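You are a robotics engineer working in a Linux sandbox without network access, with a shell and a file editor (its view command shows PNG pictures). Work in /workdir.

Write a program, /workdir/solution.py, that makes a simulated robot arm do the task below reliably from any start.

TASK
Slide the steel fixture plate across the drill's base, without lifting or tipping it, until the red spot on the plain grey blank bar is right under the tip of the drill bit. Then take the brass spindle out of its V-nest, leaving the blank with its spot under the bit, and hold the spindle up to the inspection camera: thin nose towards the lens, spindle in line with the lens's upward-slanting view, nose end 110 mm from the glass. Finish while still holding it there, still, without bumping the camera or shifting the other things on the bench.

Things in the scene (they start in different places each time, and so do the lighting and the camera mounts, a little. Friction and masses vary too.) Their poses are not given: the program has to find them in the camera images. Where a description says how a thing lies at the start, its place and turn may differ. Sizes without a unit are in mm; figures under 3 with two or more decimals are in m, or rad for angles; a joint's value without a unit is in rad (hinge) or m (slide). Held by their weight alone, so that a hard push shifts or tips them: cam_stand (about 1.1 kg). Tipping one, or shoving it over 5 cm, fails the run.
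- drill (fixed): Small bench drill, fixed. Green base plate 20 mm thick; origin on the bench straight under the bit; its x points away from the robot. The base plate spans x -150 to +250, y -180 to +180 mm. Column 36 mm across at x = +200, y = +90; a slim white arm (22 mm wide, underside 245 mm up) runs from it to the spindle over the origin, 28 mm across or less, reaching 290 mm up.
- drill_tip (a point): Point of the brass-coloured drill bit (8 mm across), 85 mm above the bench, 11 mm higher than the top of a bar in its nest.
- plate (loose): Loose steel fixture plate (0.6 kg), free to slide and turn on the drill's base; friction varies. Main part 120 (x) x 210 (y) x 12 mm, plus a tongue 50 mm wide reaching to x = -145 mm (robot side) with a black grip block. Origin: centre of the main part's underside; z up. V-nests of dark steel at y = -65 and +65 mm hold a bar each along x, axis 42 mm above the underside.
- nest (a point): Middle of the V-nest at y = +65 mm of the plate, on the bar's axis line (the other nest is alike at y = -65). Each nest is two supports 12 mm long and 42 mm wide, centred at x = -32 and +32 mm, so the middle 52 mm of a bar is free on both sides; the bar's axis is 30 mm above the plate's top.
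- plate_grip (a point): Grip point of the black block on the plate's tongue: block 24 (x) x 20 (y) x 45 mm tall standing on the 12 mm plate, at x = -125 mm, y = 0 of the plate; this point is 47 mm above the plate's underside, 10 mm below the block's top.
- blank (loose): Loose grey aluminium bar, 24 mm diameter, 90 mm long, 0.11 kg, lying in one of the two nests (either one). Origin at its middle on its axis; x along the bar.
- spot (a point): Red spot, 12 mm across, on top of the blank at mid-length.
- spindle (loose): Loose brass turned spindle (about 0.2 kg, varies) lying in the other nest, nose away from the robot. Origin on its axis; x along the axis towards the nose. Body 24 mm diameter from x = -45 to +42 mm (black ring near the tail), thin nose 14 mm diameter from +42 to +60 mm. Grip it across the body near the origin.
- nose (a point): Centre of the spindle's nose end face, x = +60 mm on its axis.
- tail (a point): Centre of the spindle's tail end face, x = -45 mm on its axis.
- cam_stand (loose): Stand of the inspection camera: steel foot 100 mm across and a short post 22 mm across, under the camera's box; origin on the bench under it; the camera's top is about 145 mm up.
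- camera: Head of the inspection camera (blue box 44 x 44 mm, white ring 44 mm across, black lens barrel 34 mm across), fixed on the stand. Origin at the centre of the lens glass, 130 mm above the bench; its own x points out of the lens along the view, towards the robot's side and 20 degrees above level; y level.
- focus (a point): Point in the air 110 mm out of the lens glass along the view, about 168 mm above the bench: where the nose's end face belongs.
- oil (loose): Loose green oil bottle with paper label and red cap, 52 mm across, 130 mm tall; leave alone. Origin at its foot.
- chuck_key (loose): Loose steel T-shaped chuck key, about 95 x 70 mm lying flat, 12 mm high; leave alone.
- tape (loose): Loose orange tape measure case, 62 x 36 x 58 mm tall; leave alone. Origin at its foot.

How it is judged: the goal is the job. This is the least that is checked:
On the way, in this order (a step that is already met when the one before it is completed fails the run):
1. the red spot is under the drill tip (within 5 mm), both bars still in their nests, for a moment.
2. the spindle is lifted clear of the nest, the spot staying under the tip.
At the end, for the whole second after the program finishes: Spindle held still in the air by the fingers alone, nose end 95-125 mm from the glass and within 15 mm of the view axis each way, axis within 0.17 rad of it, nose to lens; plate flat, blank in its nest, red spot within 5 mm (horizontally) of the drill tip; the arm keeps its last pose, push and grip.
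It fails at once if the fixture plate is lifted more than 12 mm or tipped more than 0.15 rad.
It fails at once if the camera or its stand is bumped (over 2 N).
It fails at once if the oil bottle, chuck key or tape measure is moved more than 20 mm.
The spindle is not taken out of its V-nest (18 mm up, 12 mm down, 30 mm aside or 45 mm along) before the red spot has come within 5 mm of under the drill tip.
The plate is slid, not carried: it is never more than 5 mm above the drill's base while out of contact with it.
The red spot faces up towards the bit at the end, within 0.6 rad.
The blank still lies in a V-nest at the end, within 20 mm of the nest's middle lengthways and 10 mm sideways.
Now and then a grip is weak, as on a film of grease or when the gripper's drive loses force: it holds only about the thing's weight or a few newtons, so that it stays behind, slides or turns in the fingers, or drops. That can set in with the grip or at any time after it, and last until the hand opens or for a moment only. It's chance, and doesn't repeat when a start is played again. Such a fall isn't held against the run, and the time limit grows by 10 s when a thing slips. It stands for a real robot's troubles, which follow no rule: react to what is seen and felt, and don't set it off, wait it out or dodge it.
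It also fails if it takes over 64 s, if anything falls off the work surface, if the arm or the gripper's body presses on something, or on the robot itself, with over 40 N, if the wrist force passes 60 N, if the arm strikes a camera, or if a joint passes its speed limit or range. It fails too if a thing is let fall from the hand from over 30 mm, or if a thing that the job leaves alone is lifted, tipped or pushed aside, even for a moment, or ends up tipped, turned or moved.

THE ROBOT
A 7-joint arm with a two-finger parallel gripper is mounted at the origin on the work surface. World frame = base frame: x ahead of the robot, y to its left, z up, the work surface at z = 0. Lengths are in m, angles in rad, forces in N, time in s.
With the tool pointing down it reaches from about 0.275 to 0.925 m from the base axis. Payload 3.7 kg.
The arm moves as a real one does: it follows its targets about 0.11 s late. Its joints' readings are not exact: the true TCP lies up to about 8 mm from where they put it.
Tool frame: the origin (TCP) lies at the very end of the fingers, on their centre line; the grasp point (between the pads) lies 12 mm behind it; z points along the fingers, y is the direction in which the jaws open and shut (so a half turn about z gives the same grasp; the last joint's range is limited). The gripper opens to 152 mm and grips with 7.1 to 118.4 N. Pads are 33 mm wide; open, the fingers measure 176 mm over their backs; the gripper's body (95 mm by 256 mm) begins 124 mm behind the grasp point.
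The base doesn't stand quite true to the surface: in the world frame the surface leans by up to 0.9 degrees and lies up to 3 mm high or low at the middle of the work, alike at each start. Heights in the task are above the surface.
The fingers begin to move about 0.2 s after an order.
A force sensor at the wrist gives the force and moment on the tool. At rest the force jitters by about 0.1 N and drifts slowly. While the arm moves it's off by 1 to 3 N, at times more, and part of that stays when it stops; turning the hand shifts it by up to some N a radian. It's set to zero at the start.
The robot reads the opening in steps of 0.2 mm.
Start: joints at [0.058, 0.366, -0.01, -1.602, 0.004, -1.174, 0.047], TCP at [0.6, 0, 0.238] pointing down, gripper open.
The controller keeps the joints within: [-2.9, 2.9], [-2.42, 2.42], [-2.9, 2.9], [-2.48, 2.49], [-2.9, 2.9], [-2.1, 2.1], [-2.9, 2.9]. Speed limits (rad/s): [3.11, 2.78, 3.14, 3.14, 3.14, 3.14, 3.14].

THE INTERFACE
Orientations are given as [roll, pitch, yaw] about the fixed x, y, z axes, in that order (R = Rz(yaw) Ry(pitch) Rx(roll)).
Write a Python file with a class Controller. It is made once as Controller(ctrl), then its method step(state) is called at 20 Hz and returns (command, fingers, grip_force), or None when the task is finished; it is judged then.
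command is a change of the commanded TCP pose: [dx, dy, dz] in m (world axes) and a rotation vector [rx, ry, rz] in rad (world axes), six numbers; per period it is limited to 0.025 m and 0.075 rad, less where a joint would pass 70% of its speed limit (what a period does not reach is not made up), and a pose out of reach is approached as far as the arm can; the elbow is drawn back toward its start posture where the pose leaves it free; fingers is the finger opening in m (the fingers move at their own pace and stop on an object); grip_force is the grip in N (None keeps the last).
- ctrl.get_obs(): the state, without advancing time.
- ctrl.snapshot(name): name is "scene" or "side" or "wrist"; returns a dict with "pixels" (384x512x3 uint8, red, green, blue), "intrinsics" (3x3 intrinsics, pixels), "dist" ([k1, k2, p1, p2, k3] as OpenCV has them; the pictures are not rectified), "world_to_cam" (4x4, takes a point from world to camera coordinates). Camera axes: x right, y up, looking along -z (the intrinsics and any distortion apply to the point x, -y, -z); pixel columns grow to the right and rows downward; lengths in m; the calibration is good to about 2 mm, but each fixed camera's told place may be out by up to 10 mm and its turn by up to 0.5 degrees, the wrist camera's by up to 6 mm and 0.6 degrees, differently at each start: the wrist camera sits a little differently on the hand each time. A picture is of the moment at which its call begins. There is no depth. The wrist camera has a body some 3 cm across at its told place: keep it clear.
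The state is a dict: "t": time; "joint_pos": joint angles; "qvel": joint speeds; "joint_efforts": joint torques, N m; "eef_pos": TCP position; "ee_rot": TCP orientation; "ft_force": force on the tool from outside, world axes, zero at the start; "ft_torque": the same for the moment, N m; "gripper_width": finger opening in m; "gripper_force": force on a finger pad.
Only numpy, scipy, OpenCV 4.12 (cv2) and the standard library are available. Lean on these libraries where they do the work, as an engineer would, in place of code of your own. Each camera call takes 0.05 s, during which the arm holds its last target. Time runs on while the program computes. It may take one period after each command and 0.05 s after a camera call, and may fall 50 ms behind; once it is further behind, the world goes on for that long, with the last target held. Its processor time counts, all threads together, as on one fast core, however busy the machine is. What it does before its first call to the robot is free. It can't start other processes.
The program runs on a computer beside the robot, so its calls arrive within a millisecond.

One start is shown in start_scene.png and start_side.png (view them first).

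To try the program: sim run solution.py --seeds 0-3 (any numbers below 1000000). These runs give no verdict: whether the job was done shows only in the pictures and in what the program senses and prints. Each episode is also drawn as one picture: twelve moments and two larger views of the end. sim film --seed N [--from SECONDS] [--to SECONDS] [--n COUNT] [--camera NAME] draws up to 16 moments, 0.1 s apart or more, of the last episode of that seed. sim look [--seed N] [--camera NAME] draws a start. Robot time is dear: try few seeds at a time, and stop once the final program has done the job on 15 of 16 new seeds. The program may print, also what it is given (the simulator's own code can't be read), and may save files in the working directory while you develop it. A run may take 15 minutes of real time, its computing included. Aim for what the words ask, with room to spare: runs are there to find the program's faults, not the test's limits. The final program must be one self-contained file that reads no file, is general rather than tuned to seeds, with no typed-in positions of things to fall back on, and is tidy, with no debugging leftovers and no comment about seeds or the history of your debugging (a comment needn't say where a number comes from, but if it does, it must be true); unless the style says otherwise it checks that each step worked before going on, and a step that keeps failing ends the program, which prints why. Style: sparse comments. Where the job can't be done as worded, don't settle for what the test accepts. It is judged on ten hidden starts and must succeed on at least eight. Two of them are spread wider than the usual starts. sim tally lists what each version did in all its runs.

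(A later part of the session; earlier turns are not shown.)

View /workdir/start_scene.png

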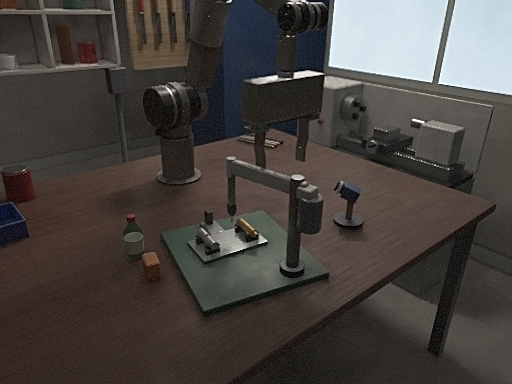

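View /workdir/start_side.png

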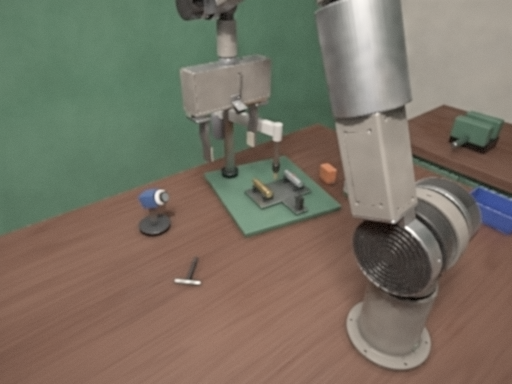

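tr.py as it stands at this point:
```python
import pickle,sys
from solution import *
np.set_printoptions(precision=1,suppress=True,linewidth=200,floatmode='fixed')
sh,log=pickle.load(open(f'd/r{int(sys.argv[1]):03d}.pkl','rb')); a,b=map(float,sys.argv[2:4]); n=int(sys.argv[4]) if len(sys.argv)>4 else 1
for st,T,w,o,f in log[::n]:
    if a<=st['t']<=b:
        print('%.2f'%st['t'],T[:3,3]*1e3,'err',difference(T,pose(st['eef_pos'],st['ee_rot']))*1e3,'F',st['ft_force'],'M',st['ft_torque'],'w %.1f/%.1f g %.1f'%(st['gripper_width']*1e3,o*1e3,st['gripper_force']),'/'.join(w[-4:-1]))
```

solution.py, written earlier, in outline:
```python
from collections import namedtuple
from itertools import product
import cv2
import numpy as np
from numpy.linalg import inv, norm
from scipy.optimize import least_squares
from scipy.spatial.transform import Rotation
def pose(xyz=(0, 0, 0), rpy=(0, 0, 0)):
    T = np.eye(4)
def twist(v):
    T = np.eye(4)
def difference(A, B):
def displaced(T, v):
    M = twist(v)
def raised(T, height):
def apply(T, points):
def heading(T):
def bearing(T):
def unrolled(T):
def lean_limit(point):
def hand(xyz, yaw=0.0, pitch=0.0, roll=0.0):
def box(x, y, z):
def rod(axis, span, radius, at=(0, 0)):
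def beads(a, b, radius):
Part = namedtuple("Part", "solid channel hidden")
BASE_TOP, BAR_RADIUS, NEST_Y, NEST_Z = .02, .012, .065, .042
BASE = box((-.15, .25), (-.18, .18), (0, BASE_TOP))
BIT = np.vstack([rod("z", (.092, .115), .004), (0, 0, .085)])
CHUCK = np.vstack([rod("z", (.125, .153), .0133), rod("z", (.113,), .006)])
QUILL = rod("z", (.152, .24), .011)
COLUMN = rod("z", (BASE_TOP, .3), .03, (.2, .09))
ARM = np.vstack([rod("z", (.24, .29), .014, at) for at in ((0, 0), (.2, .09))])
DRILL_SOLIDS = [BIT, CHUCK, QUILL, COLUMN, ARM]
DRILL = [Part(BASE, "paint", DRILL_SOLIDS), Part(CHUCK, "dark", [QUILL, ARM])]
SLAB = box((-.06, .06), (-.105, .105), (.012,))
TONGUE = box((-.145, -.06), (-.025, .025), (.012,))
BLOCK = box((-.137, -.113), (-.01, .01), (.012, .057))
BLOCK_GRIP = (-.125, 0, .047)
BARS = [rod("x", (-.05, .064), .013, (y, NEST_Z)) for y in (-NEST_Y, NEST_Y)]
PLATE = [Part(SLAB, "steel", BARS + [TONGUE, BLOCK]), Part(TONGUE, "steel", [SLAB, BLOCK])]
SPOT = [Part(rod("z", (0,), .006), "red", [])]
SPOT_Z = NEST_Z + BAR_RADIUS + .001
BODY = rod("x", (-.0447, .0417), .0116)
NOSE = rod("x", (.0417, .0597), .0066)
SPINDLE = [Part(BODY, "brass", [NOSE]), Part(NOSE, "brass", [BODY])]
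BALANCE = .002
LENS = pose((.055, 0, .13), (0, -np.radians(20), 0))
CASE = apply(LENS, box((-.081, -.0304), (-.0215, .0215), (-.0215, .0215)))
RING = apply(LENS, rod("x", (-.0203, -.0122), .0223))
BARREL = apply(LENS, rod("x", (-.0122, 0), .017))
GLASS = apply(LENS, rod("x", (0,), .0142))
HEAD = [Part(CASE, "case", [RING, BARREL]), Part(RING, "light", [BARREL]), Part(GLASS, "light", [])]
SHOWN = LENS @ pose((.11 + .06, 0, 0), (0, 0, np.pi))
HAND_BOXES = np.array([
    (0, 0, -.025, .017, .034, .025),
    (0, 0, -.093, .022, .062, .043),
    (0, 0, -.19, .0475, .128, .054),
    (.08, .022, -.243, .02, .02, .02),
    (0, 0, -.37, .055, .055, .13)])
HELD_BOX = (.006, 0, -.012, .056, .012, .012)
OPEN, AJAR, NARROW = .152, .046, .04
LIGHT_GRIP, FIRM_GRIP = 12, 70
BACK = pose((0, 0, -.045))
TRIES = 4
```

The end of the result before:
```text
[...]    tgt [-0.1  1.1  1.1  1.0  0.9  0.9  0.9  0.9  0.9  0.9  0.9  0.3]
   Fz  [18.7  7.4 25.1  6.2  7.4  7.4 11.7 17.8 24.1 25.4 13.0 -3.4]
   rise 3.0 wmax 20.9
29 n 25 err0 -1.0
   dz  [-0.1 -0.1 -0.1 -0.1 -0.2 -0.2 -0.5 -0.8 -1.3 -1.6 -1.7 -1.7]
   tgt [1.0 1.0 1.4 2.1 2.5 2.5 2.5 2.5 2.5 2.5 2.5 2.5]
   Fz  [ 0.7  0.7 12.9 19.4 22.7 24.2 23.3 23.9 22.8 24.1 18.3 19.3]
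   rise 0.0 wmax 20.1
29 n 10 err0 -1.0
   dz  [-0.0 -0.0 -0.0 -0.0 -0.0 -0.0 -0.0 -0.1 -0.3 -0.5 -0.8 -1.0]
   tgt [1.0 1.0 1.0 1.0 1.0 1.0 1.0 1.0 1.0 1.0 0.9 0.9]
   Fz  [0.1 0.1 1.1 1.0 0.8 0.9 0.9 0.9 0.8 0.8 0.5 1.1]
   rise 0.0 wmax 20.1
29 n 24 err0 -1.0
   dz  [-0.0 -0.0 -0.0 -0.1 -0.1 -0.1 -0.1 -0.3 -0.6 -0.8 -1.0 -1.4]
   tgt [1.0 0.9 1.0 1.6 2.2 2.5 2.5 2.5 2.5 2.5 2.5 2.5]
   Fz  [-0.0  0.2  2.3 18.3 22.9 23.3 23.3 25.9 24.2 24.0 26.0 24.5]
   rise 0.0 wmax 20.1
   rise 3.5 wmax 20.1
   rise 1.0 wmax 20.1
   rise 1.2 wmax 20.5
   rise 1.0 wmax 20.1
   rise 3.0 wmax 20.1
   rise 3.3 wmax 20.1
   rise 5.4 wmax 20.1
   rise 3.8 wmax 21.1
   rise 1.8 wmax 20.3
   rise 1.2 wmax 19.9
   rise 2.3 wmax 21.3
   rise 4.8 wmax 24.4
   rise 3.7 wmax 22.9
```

```bash
cd /workdir && python3 - <<'E'
import pickle,numpy as np
np.set_printoptions(precision=1,suppress=True,linewidth=220,floatmode='fixed')
from solution import *
sh,log=pickle.load(open('d/r029.pkl','rb'))
idx=[i for i,l in enumerate(log) if 'slide_plate' in l[2]]
for n,seg in enumerate(np.split(idx,np.flatnonzero(np.diff(idx)>1)+1)):
    g=seg[0]; q0=np.array(log[g][0]['joint_pos']); p0=np.array(log[g][0]['eef_pos'])
    print(n)
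    for i in range(seg[0]-18 if n else seg[-1]-30,seg[-1]+22,3):
        st,T,w=log[i][:3]
        print('%.2f'%st['t'],'q',(st['joint_pos']-q0)*1e3,'p',(st['eef_pos']-p0)*1e3,'tg',(T[:3,3]-p0)*1e3,'yaw',np.array([heading(pose(rpy=st['ee_rot'])),heading(T)])*1e3,'F',st['ft_force'],'w%.1f'%(st['gripper_width']*1e3),w[2])
    for s in sh:
        if log[seg[0]][0]['t']-.2<s[1]['t']<log[seg[-1]][0]['t']+2: print('   ',round(s[1]['t'],2),s[3]['plate'][:2,3]*1e3,round(heading(s[3]['plate']),3))
sh,log=pickle.load(open('d/r028.pkl','rb'))
for s in sh:
    if s[3]['held'] is not None and s[0]=='wrist':
        st=s[1]; v=View(s[2],pose(st['eef_pos'],st['ee_rot']),st['gripper_width'],s[3]['ms']); print(st['t'],find_marks(v,s[3]['held'])*1e3,st['gripper_force'],st['gripper_width'])
E
python3 tr.py 28 29.5 34 3
```

```text
0
16.14 q [-190.8   -9.8   53.6   -1.6   13.7   -6.6 -160.1] p [-18.1 -52.5   0.0] tg [-19.8 -51.9   2.0] yaw [-167.9 -174.6] F [ 2.0  5.1 17.9] w20.5 slide_plate
16.29 q [-197.0  -10.1   55.6   -1.6   14.6   -7.0 -165.7] p [-18.7 -53.9   0.0] tg [-20.2 -53.5   2.0] yaw [-167.4 -174.6] F [ 2.1  6.0 21.3] w20.7 slide_plate
16.44 q [-202.7  -10.3   57.3   -1.6   15.3   -7.4 -170.4] p [-19.4 -55.3  -0.0] tg [-20.3 -54.8   2.1] yaw [-167.5 -174.6] F [ 3.7  6.0 22.1] w20.7 slide_plate
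16.64 q [-207.3  -10.4   58.9   -1.5   15.9   -7.7 -174.1] p [-19.8 -56.4  -0.1] tg [-20.4 -56.0   2.1] yaw [-167.5 -174.6] F [ 3.9  7.6 25.9] w20.7 slide_plate
16.79 q [-211.2  -10.4   60.2   -1.5   16.3   -8.0 -177.2] p [-20.2 -57.3  -0.2] tg [-20.3 -57.2   2.1] yaw [-167.4 -174.6] F [ 3.8  7.7 26.6] w20.9 slide_plate
16.99 q [-216.1  -10.4   61.7   -1.5   16.3   -8.6 -180.6] p [-20.9 -58.5  -0.3] tg [-20.0 -58.3   2.1] yaw [-167.5 -174.6] F [ 4.3  6.8 25.6] w20.9 slide_plate
17.14 q [-218.8  -10.4   62.7   -1.5   16.3   -9.1 -182.6] p [-21.3 -59.1  -0.4] tg [-19.4 -59.4   2.2] yaw [-167.3 -174.6] F [ 3.8  7.6 26.5] w20.9 slide_plate
17.29 q [-222.2  -10.3   63.5   -0.2   16.2  -12.0 -184.7] p [-21.8 -59.9  -0.3] tg [-18.7 -60.4   2.2] yaw [-167.8 -174.6] F [ 2.8  4.3 14.9] w20.9 slide_plate
17.49 q [-225.4  -10.2   64.2    0.9   16.2  -14.4 -186.1] p [-22.3 -60.6  -0.2] tg [-17.8 -61.2   2.2] yaw [-168.8 -174.6] F [1.6 3.3 8.4] w20.9 slide_plate
17.64 q [-227.1  -10.2   64.7    2.3   16.2  -17.6 -186.9] p [-22.5 -60.7  -0.1] tg [-16.9 -61.9   2.1] yaw [-169.2 -174.6] F [-0.1  1.5 -2.8] w20.9 slide_plate
17.79 q [-229.2  -10.2   65.1    8.2   20.4  -22.8 -188.3] p [-20.0 -61.4   1.2] tg [-16.0 -62.7   1.6] yaw [-173.0 -174.6] F [-0.7  1.6 -3.2] w20.7 slide_plate
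17.94 q [-231.5  -10.2   66.4   13.4   22.6  -23.9 -190.0] p [-16.6 -62.8   2.6] tg [-16.0 -62.7   1.6] yaw [-173.9 -174.6] F [-0.3  0.7 -4.3] w20.5 release
18.09 q [-232.0  -10.2   66.9   15.3   23.5  -24.5 -190.2] p [-15.3 -63.2   3.1] tg [-16.0 -62.7   1.6] yaw [-174.6 -174.6] F [-0.5  0.9  0.1] w25.4 release
18.24 q [-232.1  -10.2   66.9   16.2   23.7  -24.5 -190.2] p [-14.7 -63.5   3.3] tg [-16.0 -62.7   1.6] yaw [-174.8 -174.6] F [-0.2  0.2 -0.0] w44.7 release
18.39 q [-232.3   -9.8   66.9   16.2   23.7  -24.5 -190.2] p [-14.9 -63.5   3.1] tg [-16.0 -62.7   1.6] yaw [-175.0 -174.6] F [-0.1  0.2  0.1] w45.9 release
18.54 q [-232.4   -8.5   67.9   16.2   23.7  -25.2 -190.2] p [-15.1 -62.8   2.5] tg [-16.0 -62.7   9.8] yaw [-174.2 -174.6] F [ 0.3 -0.1  0.8] w46.1 move
18.69 q [-228.5  -15.0   63.9   24.1   18.0  -53.8 -177.1] p [-17.9 -59.8   5.9] tg [-16.0 -62.7  35.7] yaw [-181.2 -174.6] F [ 0.2  0.4 -2.4] w46.1 move
18.84 q [-205.2  -59.3   38.8   48.3  -14.0 -119.9 -143.6] p [-17.2 -61.1  30.3] tg [-16.0 -62.7  51.2] yaw [-182.1 -174.6] F [-0.9  0.3  1.1] w46.1 move
    13.34 [10.6 -8.4] 0.007
    13.74 [10.6 -9.8] 0.008
    14.19 [ 10.7 -14.3] 0.015
    14.64 [  9.5 -23.4] 0.033
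    15.09 [  7.7 -34.2] 0.048
    15.54 [  5.1 -45.8] 0.047
    15.99 [  2.8 -55.8] 0.046
    16.44 [  1.6 -60.5] 0.049
    16.89 [  0.8 -62.9] 0.052
    17.34 [ -0.1 -64.0] 0.062
    19.19 [  3.6 -64.8] 0.065
1
22.79 q [ 1.1  0.0 -1.3 -0.0 -0.0  0.0  0.1] p [-0.2 -0.1  0.1] tg [ 1.0 -0.2  1.1] yaw [-138.6 -137.9] F [-0.1  0.4  0.3] w42.2 grip
22.94 q [ 1.1  0.0 -1.3 -0.0 -0.0  0.0  0.1] p [-0.2 -0.1  0.1] tg [ 1.0 -0.2  1.1] yaw [-138.6 -137.9] F [-0.0  0.4  0.3] w34.9 grip
23.09 q [ 1.1  0.0 -0.5 -0.0 -0.0  0.0  0.1] p [0.1 0.2 0.0] tg [ 1.0 -0.2  1.1] yaw [-137.9 -137.9] F [-0.0  0.5  0.4] w27.4 grip
23.24 q [ 1.1  0.0 -0.1 -0.0 -0.0  0.0  0.1] p [ 0.2  0.4 -0.0] tg [ 1.0 -0.2  1.1] yaw [-137.5 -137.9] F [-0.5  0.1  1.3] w20.1 grip
23.39 q [ 1.1 -0.0 -0.1 -0.0 -0.0  0.0  0.1] p [ 0.2  0.4 -0.0] tg [ 1.0 -0.2  1.1] yaw [-137.5 -137.9] F [-0.8  0.6  1.1] w20.1 grip
23.54 q [ 0.3 -0.0 -0.0  0.0  0.0  0.0  0.0] p [0.1 0.1 0.0] tg [ 1.0 -0.2  1.1] yaw [-138.2 -137.9] F [0.9 2.2 1.1] w19.9 grip
23.69 q [0.0 0.0 0.0 0.0 0.0 0.0 0.0] p [0.0 0.0 0.0] tg [ 1.0 -0.2  1.1] yaw [-138.4 -137.9] F [0.8 2.2 1.1] w20.1 slide_plate
23.89 q [-0.0 -0.0  0.0 -0.1  0.0  0.1  0.0] p [-0.0 -0.0 -0.0] tg [0.5 0.3 1.2] yaw [-138.5 -137.9] F [1.9 2.3 3.4] w20.1 slide_plate
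24.04 q [ 0.0 -0.1  0.0 -0.7  0.0  1.2 -0.0] p [-0.1 -0.0 -0.1] tg [-0.4  1.2  2.1] yaw [-138.5 -137.9] F [ 2.0  6.4 19.8] w20.1 slide_plate
24.24 q [ 0.0 -0.2  0.1 -1.1  0.1  1.9  2.5] p [-0.1 -0.0 -0.1] tg [-1.3  2.3  2.5] yaw [-141.0 -137.9] F [ 4.7  7.3 24.9] w20.1 slide_plate
24.39 q [ 0.0 -0.2  0.1 -2.4  0.0  4.0  4.3] p [-0.4 -0.2 -0.3] tg [-2.3  3.3  2.5] yaw [-142.9 -137.9] F [ 6.4  4.9 24.2] w20.1 slide_plate
24.54 q [-0.0 -0.2  0.0 -4.5 -0.0  6.9  5.8] p [-1.0 -0.2 -0.8] tg [-3.1  4.4  2.5] yaw [-144.7 -137.9] F [ 6.6  1.0 24.3] w20.1 slide_plate
24.74 q [ 1.3 -0.2 -0.1 -7.3 -0.1  8.7  7.9] p [-2.1  0.7 -1.4] tg [-3.8  5.4  2.5] yaw [-145.8 -137.9] F [ 4.7 -2.9 23.5] w20.1 slide_plate
24.89 q [ 3.1 -0.9 -0.1 -9.6 -0.1 10.3 10.4] p [-2.7  1.7 -1.7] tg [-4.5  6.4  2.4] yaw [-146.8 -137.9] F [ 5.1 -3.9 18.7] w19.9 slide_plate
25.04 q [  5.2  -2.3  -0.1 -12.2  -0.1  11.1  12.4] p [-3.6  3.1 -1.7] tg [-5.2  7.4  2.4] yaw [-146.8 -137.9] F [ 3.2 -4.5 19.7] w20.1 slide_plate
25.19 q [  7.2  -3.4  -0.1 -14.2  -0.1  11.9  13.9] p [-4.1  4.3 -1.8] tg [-5.2  7.4  2.4] yaw [-146.5 -137.9] F [ 2.6 -4.1 21.1] w20.1 release
25.34 q [  7.7  -3.6  -0.1 -16.3  -0.0  11.4  13.9] p [-5.7  5.2 -2.4] tg [-5.2  7.4  2.4] yaw [-146.2 -137.9] F [ 1.5 -1.9  1.8] w25.0 release
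25.49 q [ 10.3  -4.2  -1.2 -18.8  -0.0  11.2  13.9] p [-7.1  6.6 -2.8] tg [-5.2  7.4  2.4] yaw [-144.7 -137.9] F [0.2 0.2 0.2] w44.5 release
25.64 q [ 15.0  -8.8  -4.8 -18.8  -0.0   8.1  13.9] p [-7.2  7.3 -0.8] tg [-5.2  7.4  2.4] yaw [-143.2 -137.9] F [-0.1  0.4  0.4] w45.9 release
25.79 q [ 18.3 -12.0  -6.7 -18.8  -0.0   6.0  13.9] p [-7.0  8.1  0.6] tg [-5.2  7.4 10.6] yaw [-141.5 -137.9] F [ 0.5  0.1 -0.7] w46.1 move
25.94 q [ 29.5 -27.8 -17.6 -17.3 -14.7 -23.4  28.1] p [-13.5  11.0   6.5] tg [-5.2  7.4 36.5] yaw [-140.6 -137.9] F [-1.3  0.5 -2.3] w46.1 move
26.09 q [ 54.8 -75.6 -42.7   5.3 -45.4 -91.1  60.3] p [-13.5  10.9  31.1] tg [-5.2  7.4 52.0] yaw [-140.1 -137.9] F [-0.2 -0.9  1.8] w46.1 move
    23.69 [  6.2 -69.1] 0.043
    24.09 [  6.3 -69.4] 0.041
    24.54 [  5.6 -70.3] 0.036
    26.44 [  2.4 -66.4] 0.039
2
30.19 q [-0.0  0.0 -0.0  0.0  0.0  0.0  0.1] p [ 0.0 -0.0  0.0] tg [ 1.3 -0.1  1.1] yaw [-158.6 -157.8] F [0.1 0.4 0.3] w42.2 grip
30.34 q [-0.0  0.0 -0.0  0.0  0.0  0.0  0.1] p [ 0.0 -0.0  0.0] tg [ 1.3 -0.1  1.1] yaw [-158.6 -157.8] F [-0.1  0.3  0.3] w34.9 grip
30.49 q [-0.0  0.0 -0.0  0.0  0.0  0.0  0.1] p [ 0.0 -0.0  0.0] tg [ 1.3 -0.1  1.1] yaw [-158.6 -157.8] F [-0.0  0.2  0.2] w27.4 grip
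30.64 q [-0.0 -0.0 -0.0  0.0  0.0 -0.0 -0.0] p [-0.0 -0.0  0.0] tg [ 1.3 -0.1  1.1] yaw [-158.4 -157.8] F [0.0 0.7 0.2] w20.1 grip
30.79 q [-0.0  0.0 -0.0  0.0  0.0  0.0  0.0] p [ 0.0 -0.0  0.0] tg [ 1.3 -0.1  1.1] yaw [-158.4 -157.8] F [-0.1  1.0  0.5] w20.1 grip
30.94 q [-0.0 -0.0  0.0  0.0  0.0  0.0  0.0] p [ 0.0 -0.0  0.0] tg [ 1.3 -0.1  1.1] yaw [-158.4 -157.8] F [-0.0  0.9  0.5] w20.1 grip
31.09 q [0.0 0.0 0.0 0.0 0.0 0.0 0.0] p [0.0 0.0 0.0] tg [ 1.2 -0.1  1.0] yaw [-158.4 -157.8] F [-0.2  0.9  0.4] w20.1 slide_plate
31.29 q [-0.0 -0.0  0.9  0.0 -0.0 -0.0  0.1] p [ 0.3  0.4 -0.0] tg [0.8 0.4 1.0] yaw [-157.7 -157.8] F [-0.7  0.2  1.0] w19.9 slide_plate
31.44 q [-0.0 -0.0  0.9 -1.3  0.0  1.4  0.0] p [-0.2  0.5 -0.3] tg [0.1 1.4 0.9] yaw [-157.8 -157.8] F [ 0.7 -0.3  1.0] w19.9 slide_plate
31.59 q [-0.0 -0.0  0.9 -3.8 -0.0  2.5  1.5] p [-1.6  1.0 -1.0] tg [-0.6  2.3  0.9] yaw [-159.4 -157.8] F [ 0.6 -0.3  1.4] w19.9 slide_plate
31.74 q [-0.0 -0.0  0.9 -5.8  0.0  3.3  3.4] p [-2.8  1.4 -1.5] tg [-0.6  2.3  0.9] yaw [-161.5 -157.8] F [ 0.8 -0.5  0.7] w19.9 release
31.89 q [-0.0 -0.0  0.9 -6.0  0.0  3.3  4.2] p [-3.0  1.5 -1.6] tg [-0.6  2.3  0.9] yaw [-162.4 -157.8] F [ 0.3 -0.1  0.5] w24.8 release
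32.04 q [ 2.4 -0.0  0.9 -6.1  0.0  3.3  4.2] p [-2.5  2.5 -1.6] tg [-0.6  2.3  0.9] yaw [-160.0 -157.8] F [-0.2 -0.2  0.2] w44.5 release
32.19 q [ 4.5 -0.0  0.9 -6.1  0.0  3.3  4.2] p [-2.1  3.3 -1.6] tg [-0.6  2.3  0.9] yaw [-157.9 -157.8] F [ 0.1 -0.1 -0.0] w45.9 release
32.34 q [ 5.6 -0.0  0.4 -6.1  0.0  3.3  4.8] p [-2.0  3.6 -1.6] tg [-0.6  2.3  9.0] yaw [-157.8 -157.8] F [-0.0 -0.0 -0.4] w46.1 move
32.49 q [ 15.9 -16.0 -11.4  -4.9  -7.6 -19.5  18.6] p [-6.7  5.3  4.8] tg [-0.6  2.3 35.0] yaw [-164.8 -157.8] F [-1.2  0.1 -1.5] w46.1 move
32.64 q [ 41.1 -64.4 -37.0  17.0 -38.1 -87.6  50.5] p [-7.1  5.5 29.5] tg [-0.6  2.3 50.5] yaw [-164.6 -157.8] F [1.0 0.3 2.1] w46.1 move
    31.09 [  2.4 -68.5] 0.025
    32.99 [  0.1 -67.6] 0.023
3
36.49 q [-0.0  0.0 -0.0  0.0  0.0  0.0  0.1] p [ 0.0 -0.0  0.0] tg [ 1.2 -0.1  1.0] yaw [-162.6 -161.8] F [-0.0  0.1  0.5] w42.2 grip
36.64 q [-0.0 -0.0 -0.0  0.0  0.0  0.0  0.1] p [ 0.0 -0.0  0.0] tg [ 1.2 -0.1  1.0] yaw [-162.6 -161.8] F [0.1 0.3 0.5] w34.9 grip
36.79 q [-0.0  0.0 -0.0  0.0  0.0  0.0  0.1] p [ 0.0 -0.0  0.0] tg [ 1.2 -0.1  1.0] yaw [-162.6 -161.8] F [0.0 0.1 0.5] w27.4 grip
36.94 q [-0.0  0.0 -0.0  0.0 -0.0  0.0 -0.0] p [-0.0 -0.0  0.0] tg [ 1.2 -0.1  1.0] yaw [-162.4 -161.8] F [-0.2  0.4  0.3] w20.1 grip
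37.09 q [-0.0  0.0 -0.0 -0.0  0.0  0.0  0.0] p [-0.0 -0.0 -0.0] tg [ 1.2 -0.1  1.0] yaw [-162.4 -161.8] F [-0.1  0.7  0.7] w20.1 grip
37.24 q [-0.0  0.0 -0.0 -0.0 -0.0  0.0  0.0] p [-0.0 -0.0 -0.0] tg [ 1.2 -0.1  1.0] yaw [-162.4 -161.8] F [-0.1  0.7  0.7] w20.1 grip
37.39 q [0.0 0.0 0.0 0.0 0.0 0.0 0.0] p [0.0 0.0 0.0] tg [ 1.1 -0.1  1.0] yaw [-162.4 -161.8] F [-0.1  0.9  0.5] w20.1 slide_plate
37.59 q [-0.0  0.0 -0.0  0.0 -0.0  0.0 -0.0] p [ 0.0 -0.0  0.0] tg [0.8 0.5 0.9] yaw [-162.4 -161.8] F [-0.1  0.8  0.7] w20.1 slide_plate
37.74 q [ 0.1 -0.1  0.1 -0.7  0.1  1.3 -0.0] p [-0.0 -0.0 -0.1] tg [0.2 1.5 1.6] yaw [-162.4 -161.8] F [ 0.8  6.1 18.9] w20.1 slide_plate
37.94 q [ 0.1 -0.1  0.1 -0.9  0.1  1.7  0.0] p [-0.0 -0.0 -0.1] tg [-0.4  2.6  2.5] yaw [-162.4 -161.8] F [ 2.4  6.7 24.3] w20.1 slide_plate
38.09 q [ 0.1 -0.2  0.1 -1.2  0.1  2.1  3.0] p [-0.1 -0.0 -0.1] tg [-1.0  3.6  2.4] yaw [-165.4 -161.8] F [ 4.6  6.9 23.9] w20.1 slide_plate
38.24 q [ 1.4 -0.2 -0.1 -2.9 -0.1  5.1  5.3] p [-0.1  0.2 -0.4] tg [-1.7  4.7  2.4] yaw [-166.6 -161.8] F [ 1.2 -2.8 26.2] w20.1 slide_plate
38.44 q [ 3.5 -0.2 -0.1 -4.8 -0.1  7.1  7.6] p [-0.4  1.2 -0.8] tg [-2.4  5.6  2.4] yaw [-167.1 -161.8] F [ 1.9 -4.3 24.6] w19.9 slide_plate
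38.59 q [ 5.4 -0.2 -0.2 -6.6 -0.1  9.2  9.8] p [-0.7  2.0 -1.2] tg [-3.2  6.5  2.4] yaw [-167.5 -161.8] F [ 1.9 -6.5 26.2] w19.9 slide_plate
38.74 q [ 7.3 -0.2 -0.2 -8.6 -0.1 11.2 11.5] p [-1.1  2.9 -1.6] tg [-3.7  7.1  2.4] yaw [-167.5 -161.8] F [ 3.2 -6.9 25.0] w20.1 release
38.89 q [  8.9  -1.5  -0.1 -10.7  -0.0  11.3  12.5] p [-1.9  4.1 -1.6] tg [-3.7  7.1  2.4] yaw [-167.1 -161.8] F [ 3.6 -4.1 20.5] w20.1 release
39.04 q [  9.4  -1.5  -0.0 -14.5  -0.0  10.7  12.4] p [-4.8  5.7 -2.8] tg [-3.7  7.1  2.4] yaw [-166.8 -161.8] F [-0.0 -1.0  0.8] w34.1 release
39.19 q [ 13.0  -3.5  -2.4 -15.3   0.0   8.2  13.4] p [-5.6  6.8 -2.2] tg [-3.7  7.1  2.4] yaw [-166.4 -161.8] F [-0.1  0.6  0.2] w45.5 release
39.34 q [ 17.0  -8.2  -5.3 -15.3   0.0   6.0  14.2] p [-5.3  7.3 -0.2] tg [-3.7  7.1  2.8] yaw [-165.8 -161.8] F [-0.2  0.6  0.3] w45.9 move
39.49 q [ 20.5 -12.0  -7.7 -15.3  -1.0   0.8  16.9] p [-6.2  8.4  1.3] tg [-3.7  7.1 18.2] yaw [-166.2 -161.8] F [ 0.0  0.3 -0.3] w46.1 move
39.64 q [ 38.4 -39.9 -25.8  -8.3 -23.4 -46.5  39.3] p [-13.2  11.3  13.2] tg [-3.7  7.1 44.2] yaw [-165.7 -161.8] F [-0.6  0.6 -1.8] w46.1 move
    37.39 [  2.5 -68.7] 0.02
    37.79 [  2.6 -68.6] 0.023
    38.24 [  2.4 -68.7] 0.018
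    40.09 [  1.0 -66.0] 0.02
    40.14 [  0.3 -68.6] 0.001
    40.19 [  0.3 -68.6] 0.001
    40.24 [  0.3 -68.6] 0.001
31.9167 [42.5 60.5] 14.685468971729279 0.023751
33.2667 [43.9 61.1] 69.99898195266724 0.023142
39.9667 [42.9 60.9] 69.9948667667195 0.023142
41.3167 [42.9 60.9] 69.99484650892555 0.023142
47.5167 [42.7 60.9] 69.99540572647675 0.023142
47.8667 [42.7 61.0] 69.99540119326412 0.023142
47.9167 [42.7 60.9] 69.99502756283619 0.023142
29.57 [ 494.8 -310.6   65.0] err [ 1.2 -2.9 11.8 -4.5 -6.0  0.7] F [-0.2  0.1  0.2] M [-0.5  0.1 -0.0] w 46.1/46.0 g 0.0 job/pick_spindle/lower
29.72 [ 495.1 -309.0   57.8] err [ 0.4 -2.0  8.8 -1.6 -2.7  0.2] F [-0.2  0.1 -0.1] M [-0.5  0.1 -0.0] w 46.1/46.0 g 0.0 job/pick_spindle/lower
29.87 [ 495.3 -307.9   52.8] err [ 0.1 -1.2  5.6 -0.3 -1.3 -0.0] F [ 0.6  0.1 -0.5] M [-0.5  0.1 -0.0] w 46.1/46.0 g 0.0 job/pick_spindle/lower
30.02 [ 495.4 -307.4   50.8] err [ 0.3 -0.3  2.6  0.0 -1.2  0.5] F [ 0.3 -0.1 -0.2] M [-0.5  0.1  0.0] w 46.1/46.0 g 0.0 job/pick_spindle/lower
30.17 [ 495.4 -307.4   50.6] err [ 0.9  0.6  0.9  0.4 -1.9  1.4] F [ 0.1  0.2 -0.1] M [-0.5  0.1 -0.0] w 46.1/46.0 g 0.0 job/pick_spindle/lower
30.32 [ 495.4 -307.4   50.6] err [ 1.0  0.5  0.7  1.1 -2.3 -1.1] F [ 0.1  0.1 -0.1] M [-0.5  0.1 -0.0] w 46.1/46.0 g 0.0 pick_spindle/settle/wait
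30.47 [ 495.4 -307.4   50.6] err [ 1.1  0.8  0.5  2.0 -2.5 -2.6] F [-0.3  0.1 -0.1] M [-0.5  0.1 -0.0] w 46.1/46.0 g 0.0 pick_spindle/settle/wait
30.62 [ 495.4 -307.4   50.6] err [ 1.2  1.2  0.3  3.0 -2.7 -3.5] F [ 0.0  0.1 -0.1] M [-0.5  0.1  0.0] w 46.1/46.0 g 0.0 pick_spindle/settle/wait
30.77 [ 495.4 -307.4   50.6] err [ 0.8  0.7  0.1  1.9 -1.5 -2.0] F [-0.1  0.0 -0.1] M [-0.5  0.1 -0.0] w 46.1/46.0 g 0.0 pick_spindle/settle/wait
30.92 [ 495.4 -307.4   50.6] err [ 0.4  0.5 -0.1  1.3 -0.8 -1.1] F [-0.1 -0.1 -0.0] M [-0.5  0.1 -0.0] w 46.1/38.5 g 0.0 pick_spindle/grip/wait
31.07 [ 495.4 -307.4   50.6] err [ 0.3  0.4 -0.2  1.1 -0.3 -0.7] F [-0.1  0.1 -0.2] M [-0.5  0.1  0.0] w 44.5/31.0 g 0.0 pick_spindle/grip/wait
31.22 [ 495.4 -307.4   50.6] err [ 0.2  0.3 -0.4  1.1  0.0 -0.5] F [-0.2 -0.2 -0.0] M [-0.5  0.1 -0.0] w 37.4/23.5 g 0.0 pick_spindle/grip/wait
31.37 [ 495.4 -307.4   50.6] err [ 0.1  0.3 -0.5  1.2  0.2 -0.4] F [-0.0 -0.2 -0.1] M [-0.5  0.1 -0.0] w 29.8/16.0 g 0.0 pick_spindle/grip/wait
31.52 [ 495.4 -307.4   50.6] err [ 0.1  0.2 -0.7  1.0  0.3 -0.4] F [-0.4 -0.2 -0.5] M [-0.6  0.3  0.0] w 23.8/0.0 g 10.0 pick_spindle/grip/wait
31.67 [ 495.4 -307.4   50.6] err [ 0.1  0.1 -0.7  1.2  0.3 -0.6] F [-0.2  0.1  0.3] M [-0.4  0.1 -0.0] w 23.1/0.0 g 70.0 pick_spindle/grip/wait
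31.82 [ 495.4 -307.4   50.6] err [ 0.2  0.2 -0.7  1.2  0.5 -0.3] F [-1.1  0.5  1.1] M [-0.3  0.4  0.0] w 23.8/0.0 g 14.8 pick_spindle/grip/wait
32.02 [ 495.4 -307.4   51.5] err [ 0.1  0.0 -0.8  0.0 -0.5 -0.3] F [-0.3 -0.5 -1.9] M [-0.8  0.2 -0.0] w 23.8/0.0 g 14.7 job/pick_spindle/move
32.17 [ 495.4 -307.4   57.8] err [ 0.5 -0.3 -6.0 -1.2 -1.8 -0.9] F [-0.3 -0.5 -2.5] M [-0.7  0.2  0.0] w 23.8/0.0 g 14.7 job/pick_spindle/move
32.32 [ 495.4 -307.4   62.5] err [-0.5  0.3 -5.7 -1.5 -1.4 -1.3] F [-0.6 -0.8 -2.3] M [-0.9  0.1 -0.0] w 23.8/0.0 g 14.7 job/pick_spindle/move
32.47 [ 495.3 -307.7   63.7] err [-2.4  2.6 -2.2  1.8  1.7 -0.4] F [-0.7  0.8 -3.3] M [-0.6  0.2  0.0] w 23.1/0.0 g 70.0 job/pick_spindle/move
32.62 [ 494.8 -310.8   73.6] err [-0.4  4.3 -9.7  1.3  0.6 -0.0] F [-0.1  0.5 -4.1] M [-0.7  0.1 -0.0] w 23.1/0.0 g 70.0 job/pick_spindle/move
32.77 [ 494.0 -315.2   87.8] err [  0.3   5.3 -14.1   1.6   0.8   0.2] F [ 0.8  0.7 -3.5] M [-0.6  0.1 -0.0] w 23.1/0.0 g 70.0 job/pick_spindle/move
32.92 [ 493.6 -317.2   94.3] err [ 1.1  1.9 -5.6 -0.9 -2.1 -0.3] F [-0.0  0.0 -1.7] M [-0.7  0.1 -0.0] w 23.1/0.0 g 70.0 job/pick_spindle/move
33.07 [ 493.6 -317.3   94.5] err [ 0.9 -0.8  1.4 -2.1 -3.3 -1.1] F [ 0.2 -0.3 -2.3] M [-0.7  0.1 -0.0] w 23.1/0.0 g 70.0 pick_spindle/settle/wait
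33.22 [ 493.6 -317.3   94.5] err [ 0.4 -0.8  1.5 -1.6 -2.2 -1.2] F [-0.3 -0.4 -3.0] M [-0.7  0.2  0.0] w 23.1/0.0 g 70.0 pick_spindle/settle/wait
33.42 [ 493.6 -317.3   94.5] err [ 1.0 -0.1  1.5 -0.9 -2.7  0.0] F [-0.3  0.1 -3.1] M [-0.6  0.1 -0.0] w 23.8/0.0 g 8.0 pick_spindle/put_down/wait
33.57 [ 493.6 -317.3   94.4] err [ 1.0 -0.1  1.5 -0.7 -2.7 -0.6] F [-0.3  0.2 -3.0] M [-0.7  0.1 -0.0] w 23.8/0.0 g 8.0 pick_spindle/put_down/lower
33.72 [ 493.6 -317.1   93.6] err [ 0.8 -0.6  2.3 -1.4 -2.2 -0.0] F [-0.5 -0.5 -3.1] M [-0.7  0.2 -0.0] w 23.8/0.0 g 8.0 pick_spindle/put_down/lower
33.87 [ 493.7 -316.4   90.7] err [ 0.8 -1.2  5.3 -1.3 -2.3  0.3] F [-0.3  0.0 -3.2] M [-0.7  0.1 -0.0] w 23.8/0.0 g 8.0 pick_spindle/put_down/lower
```

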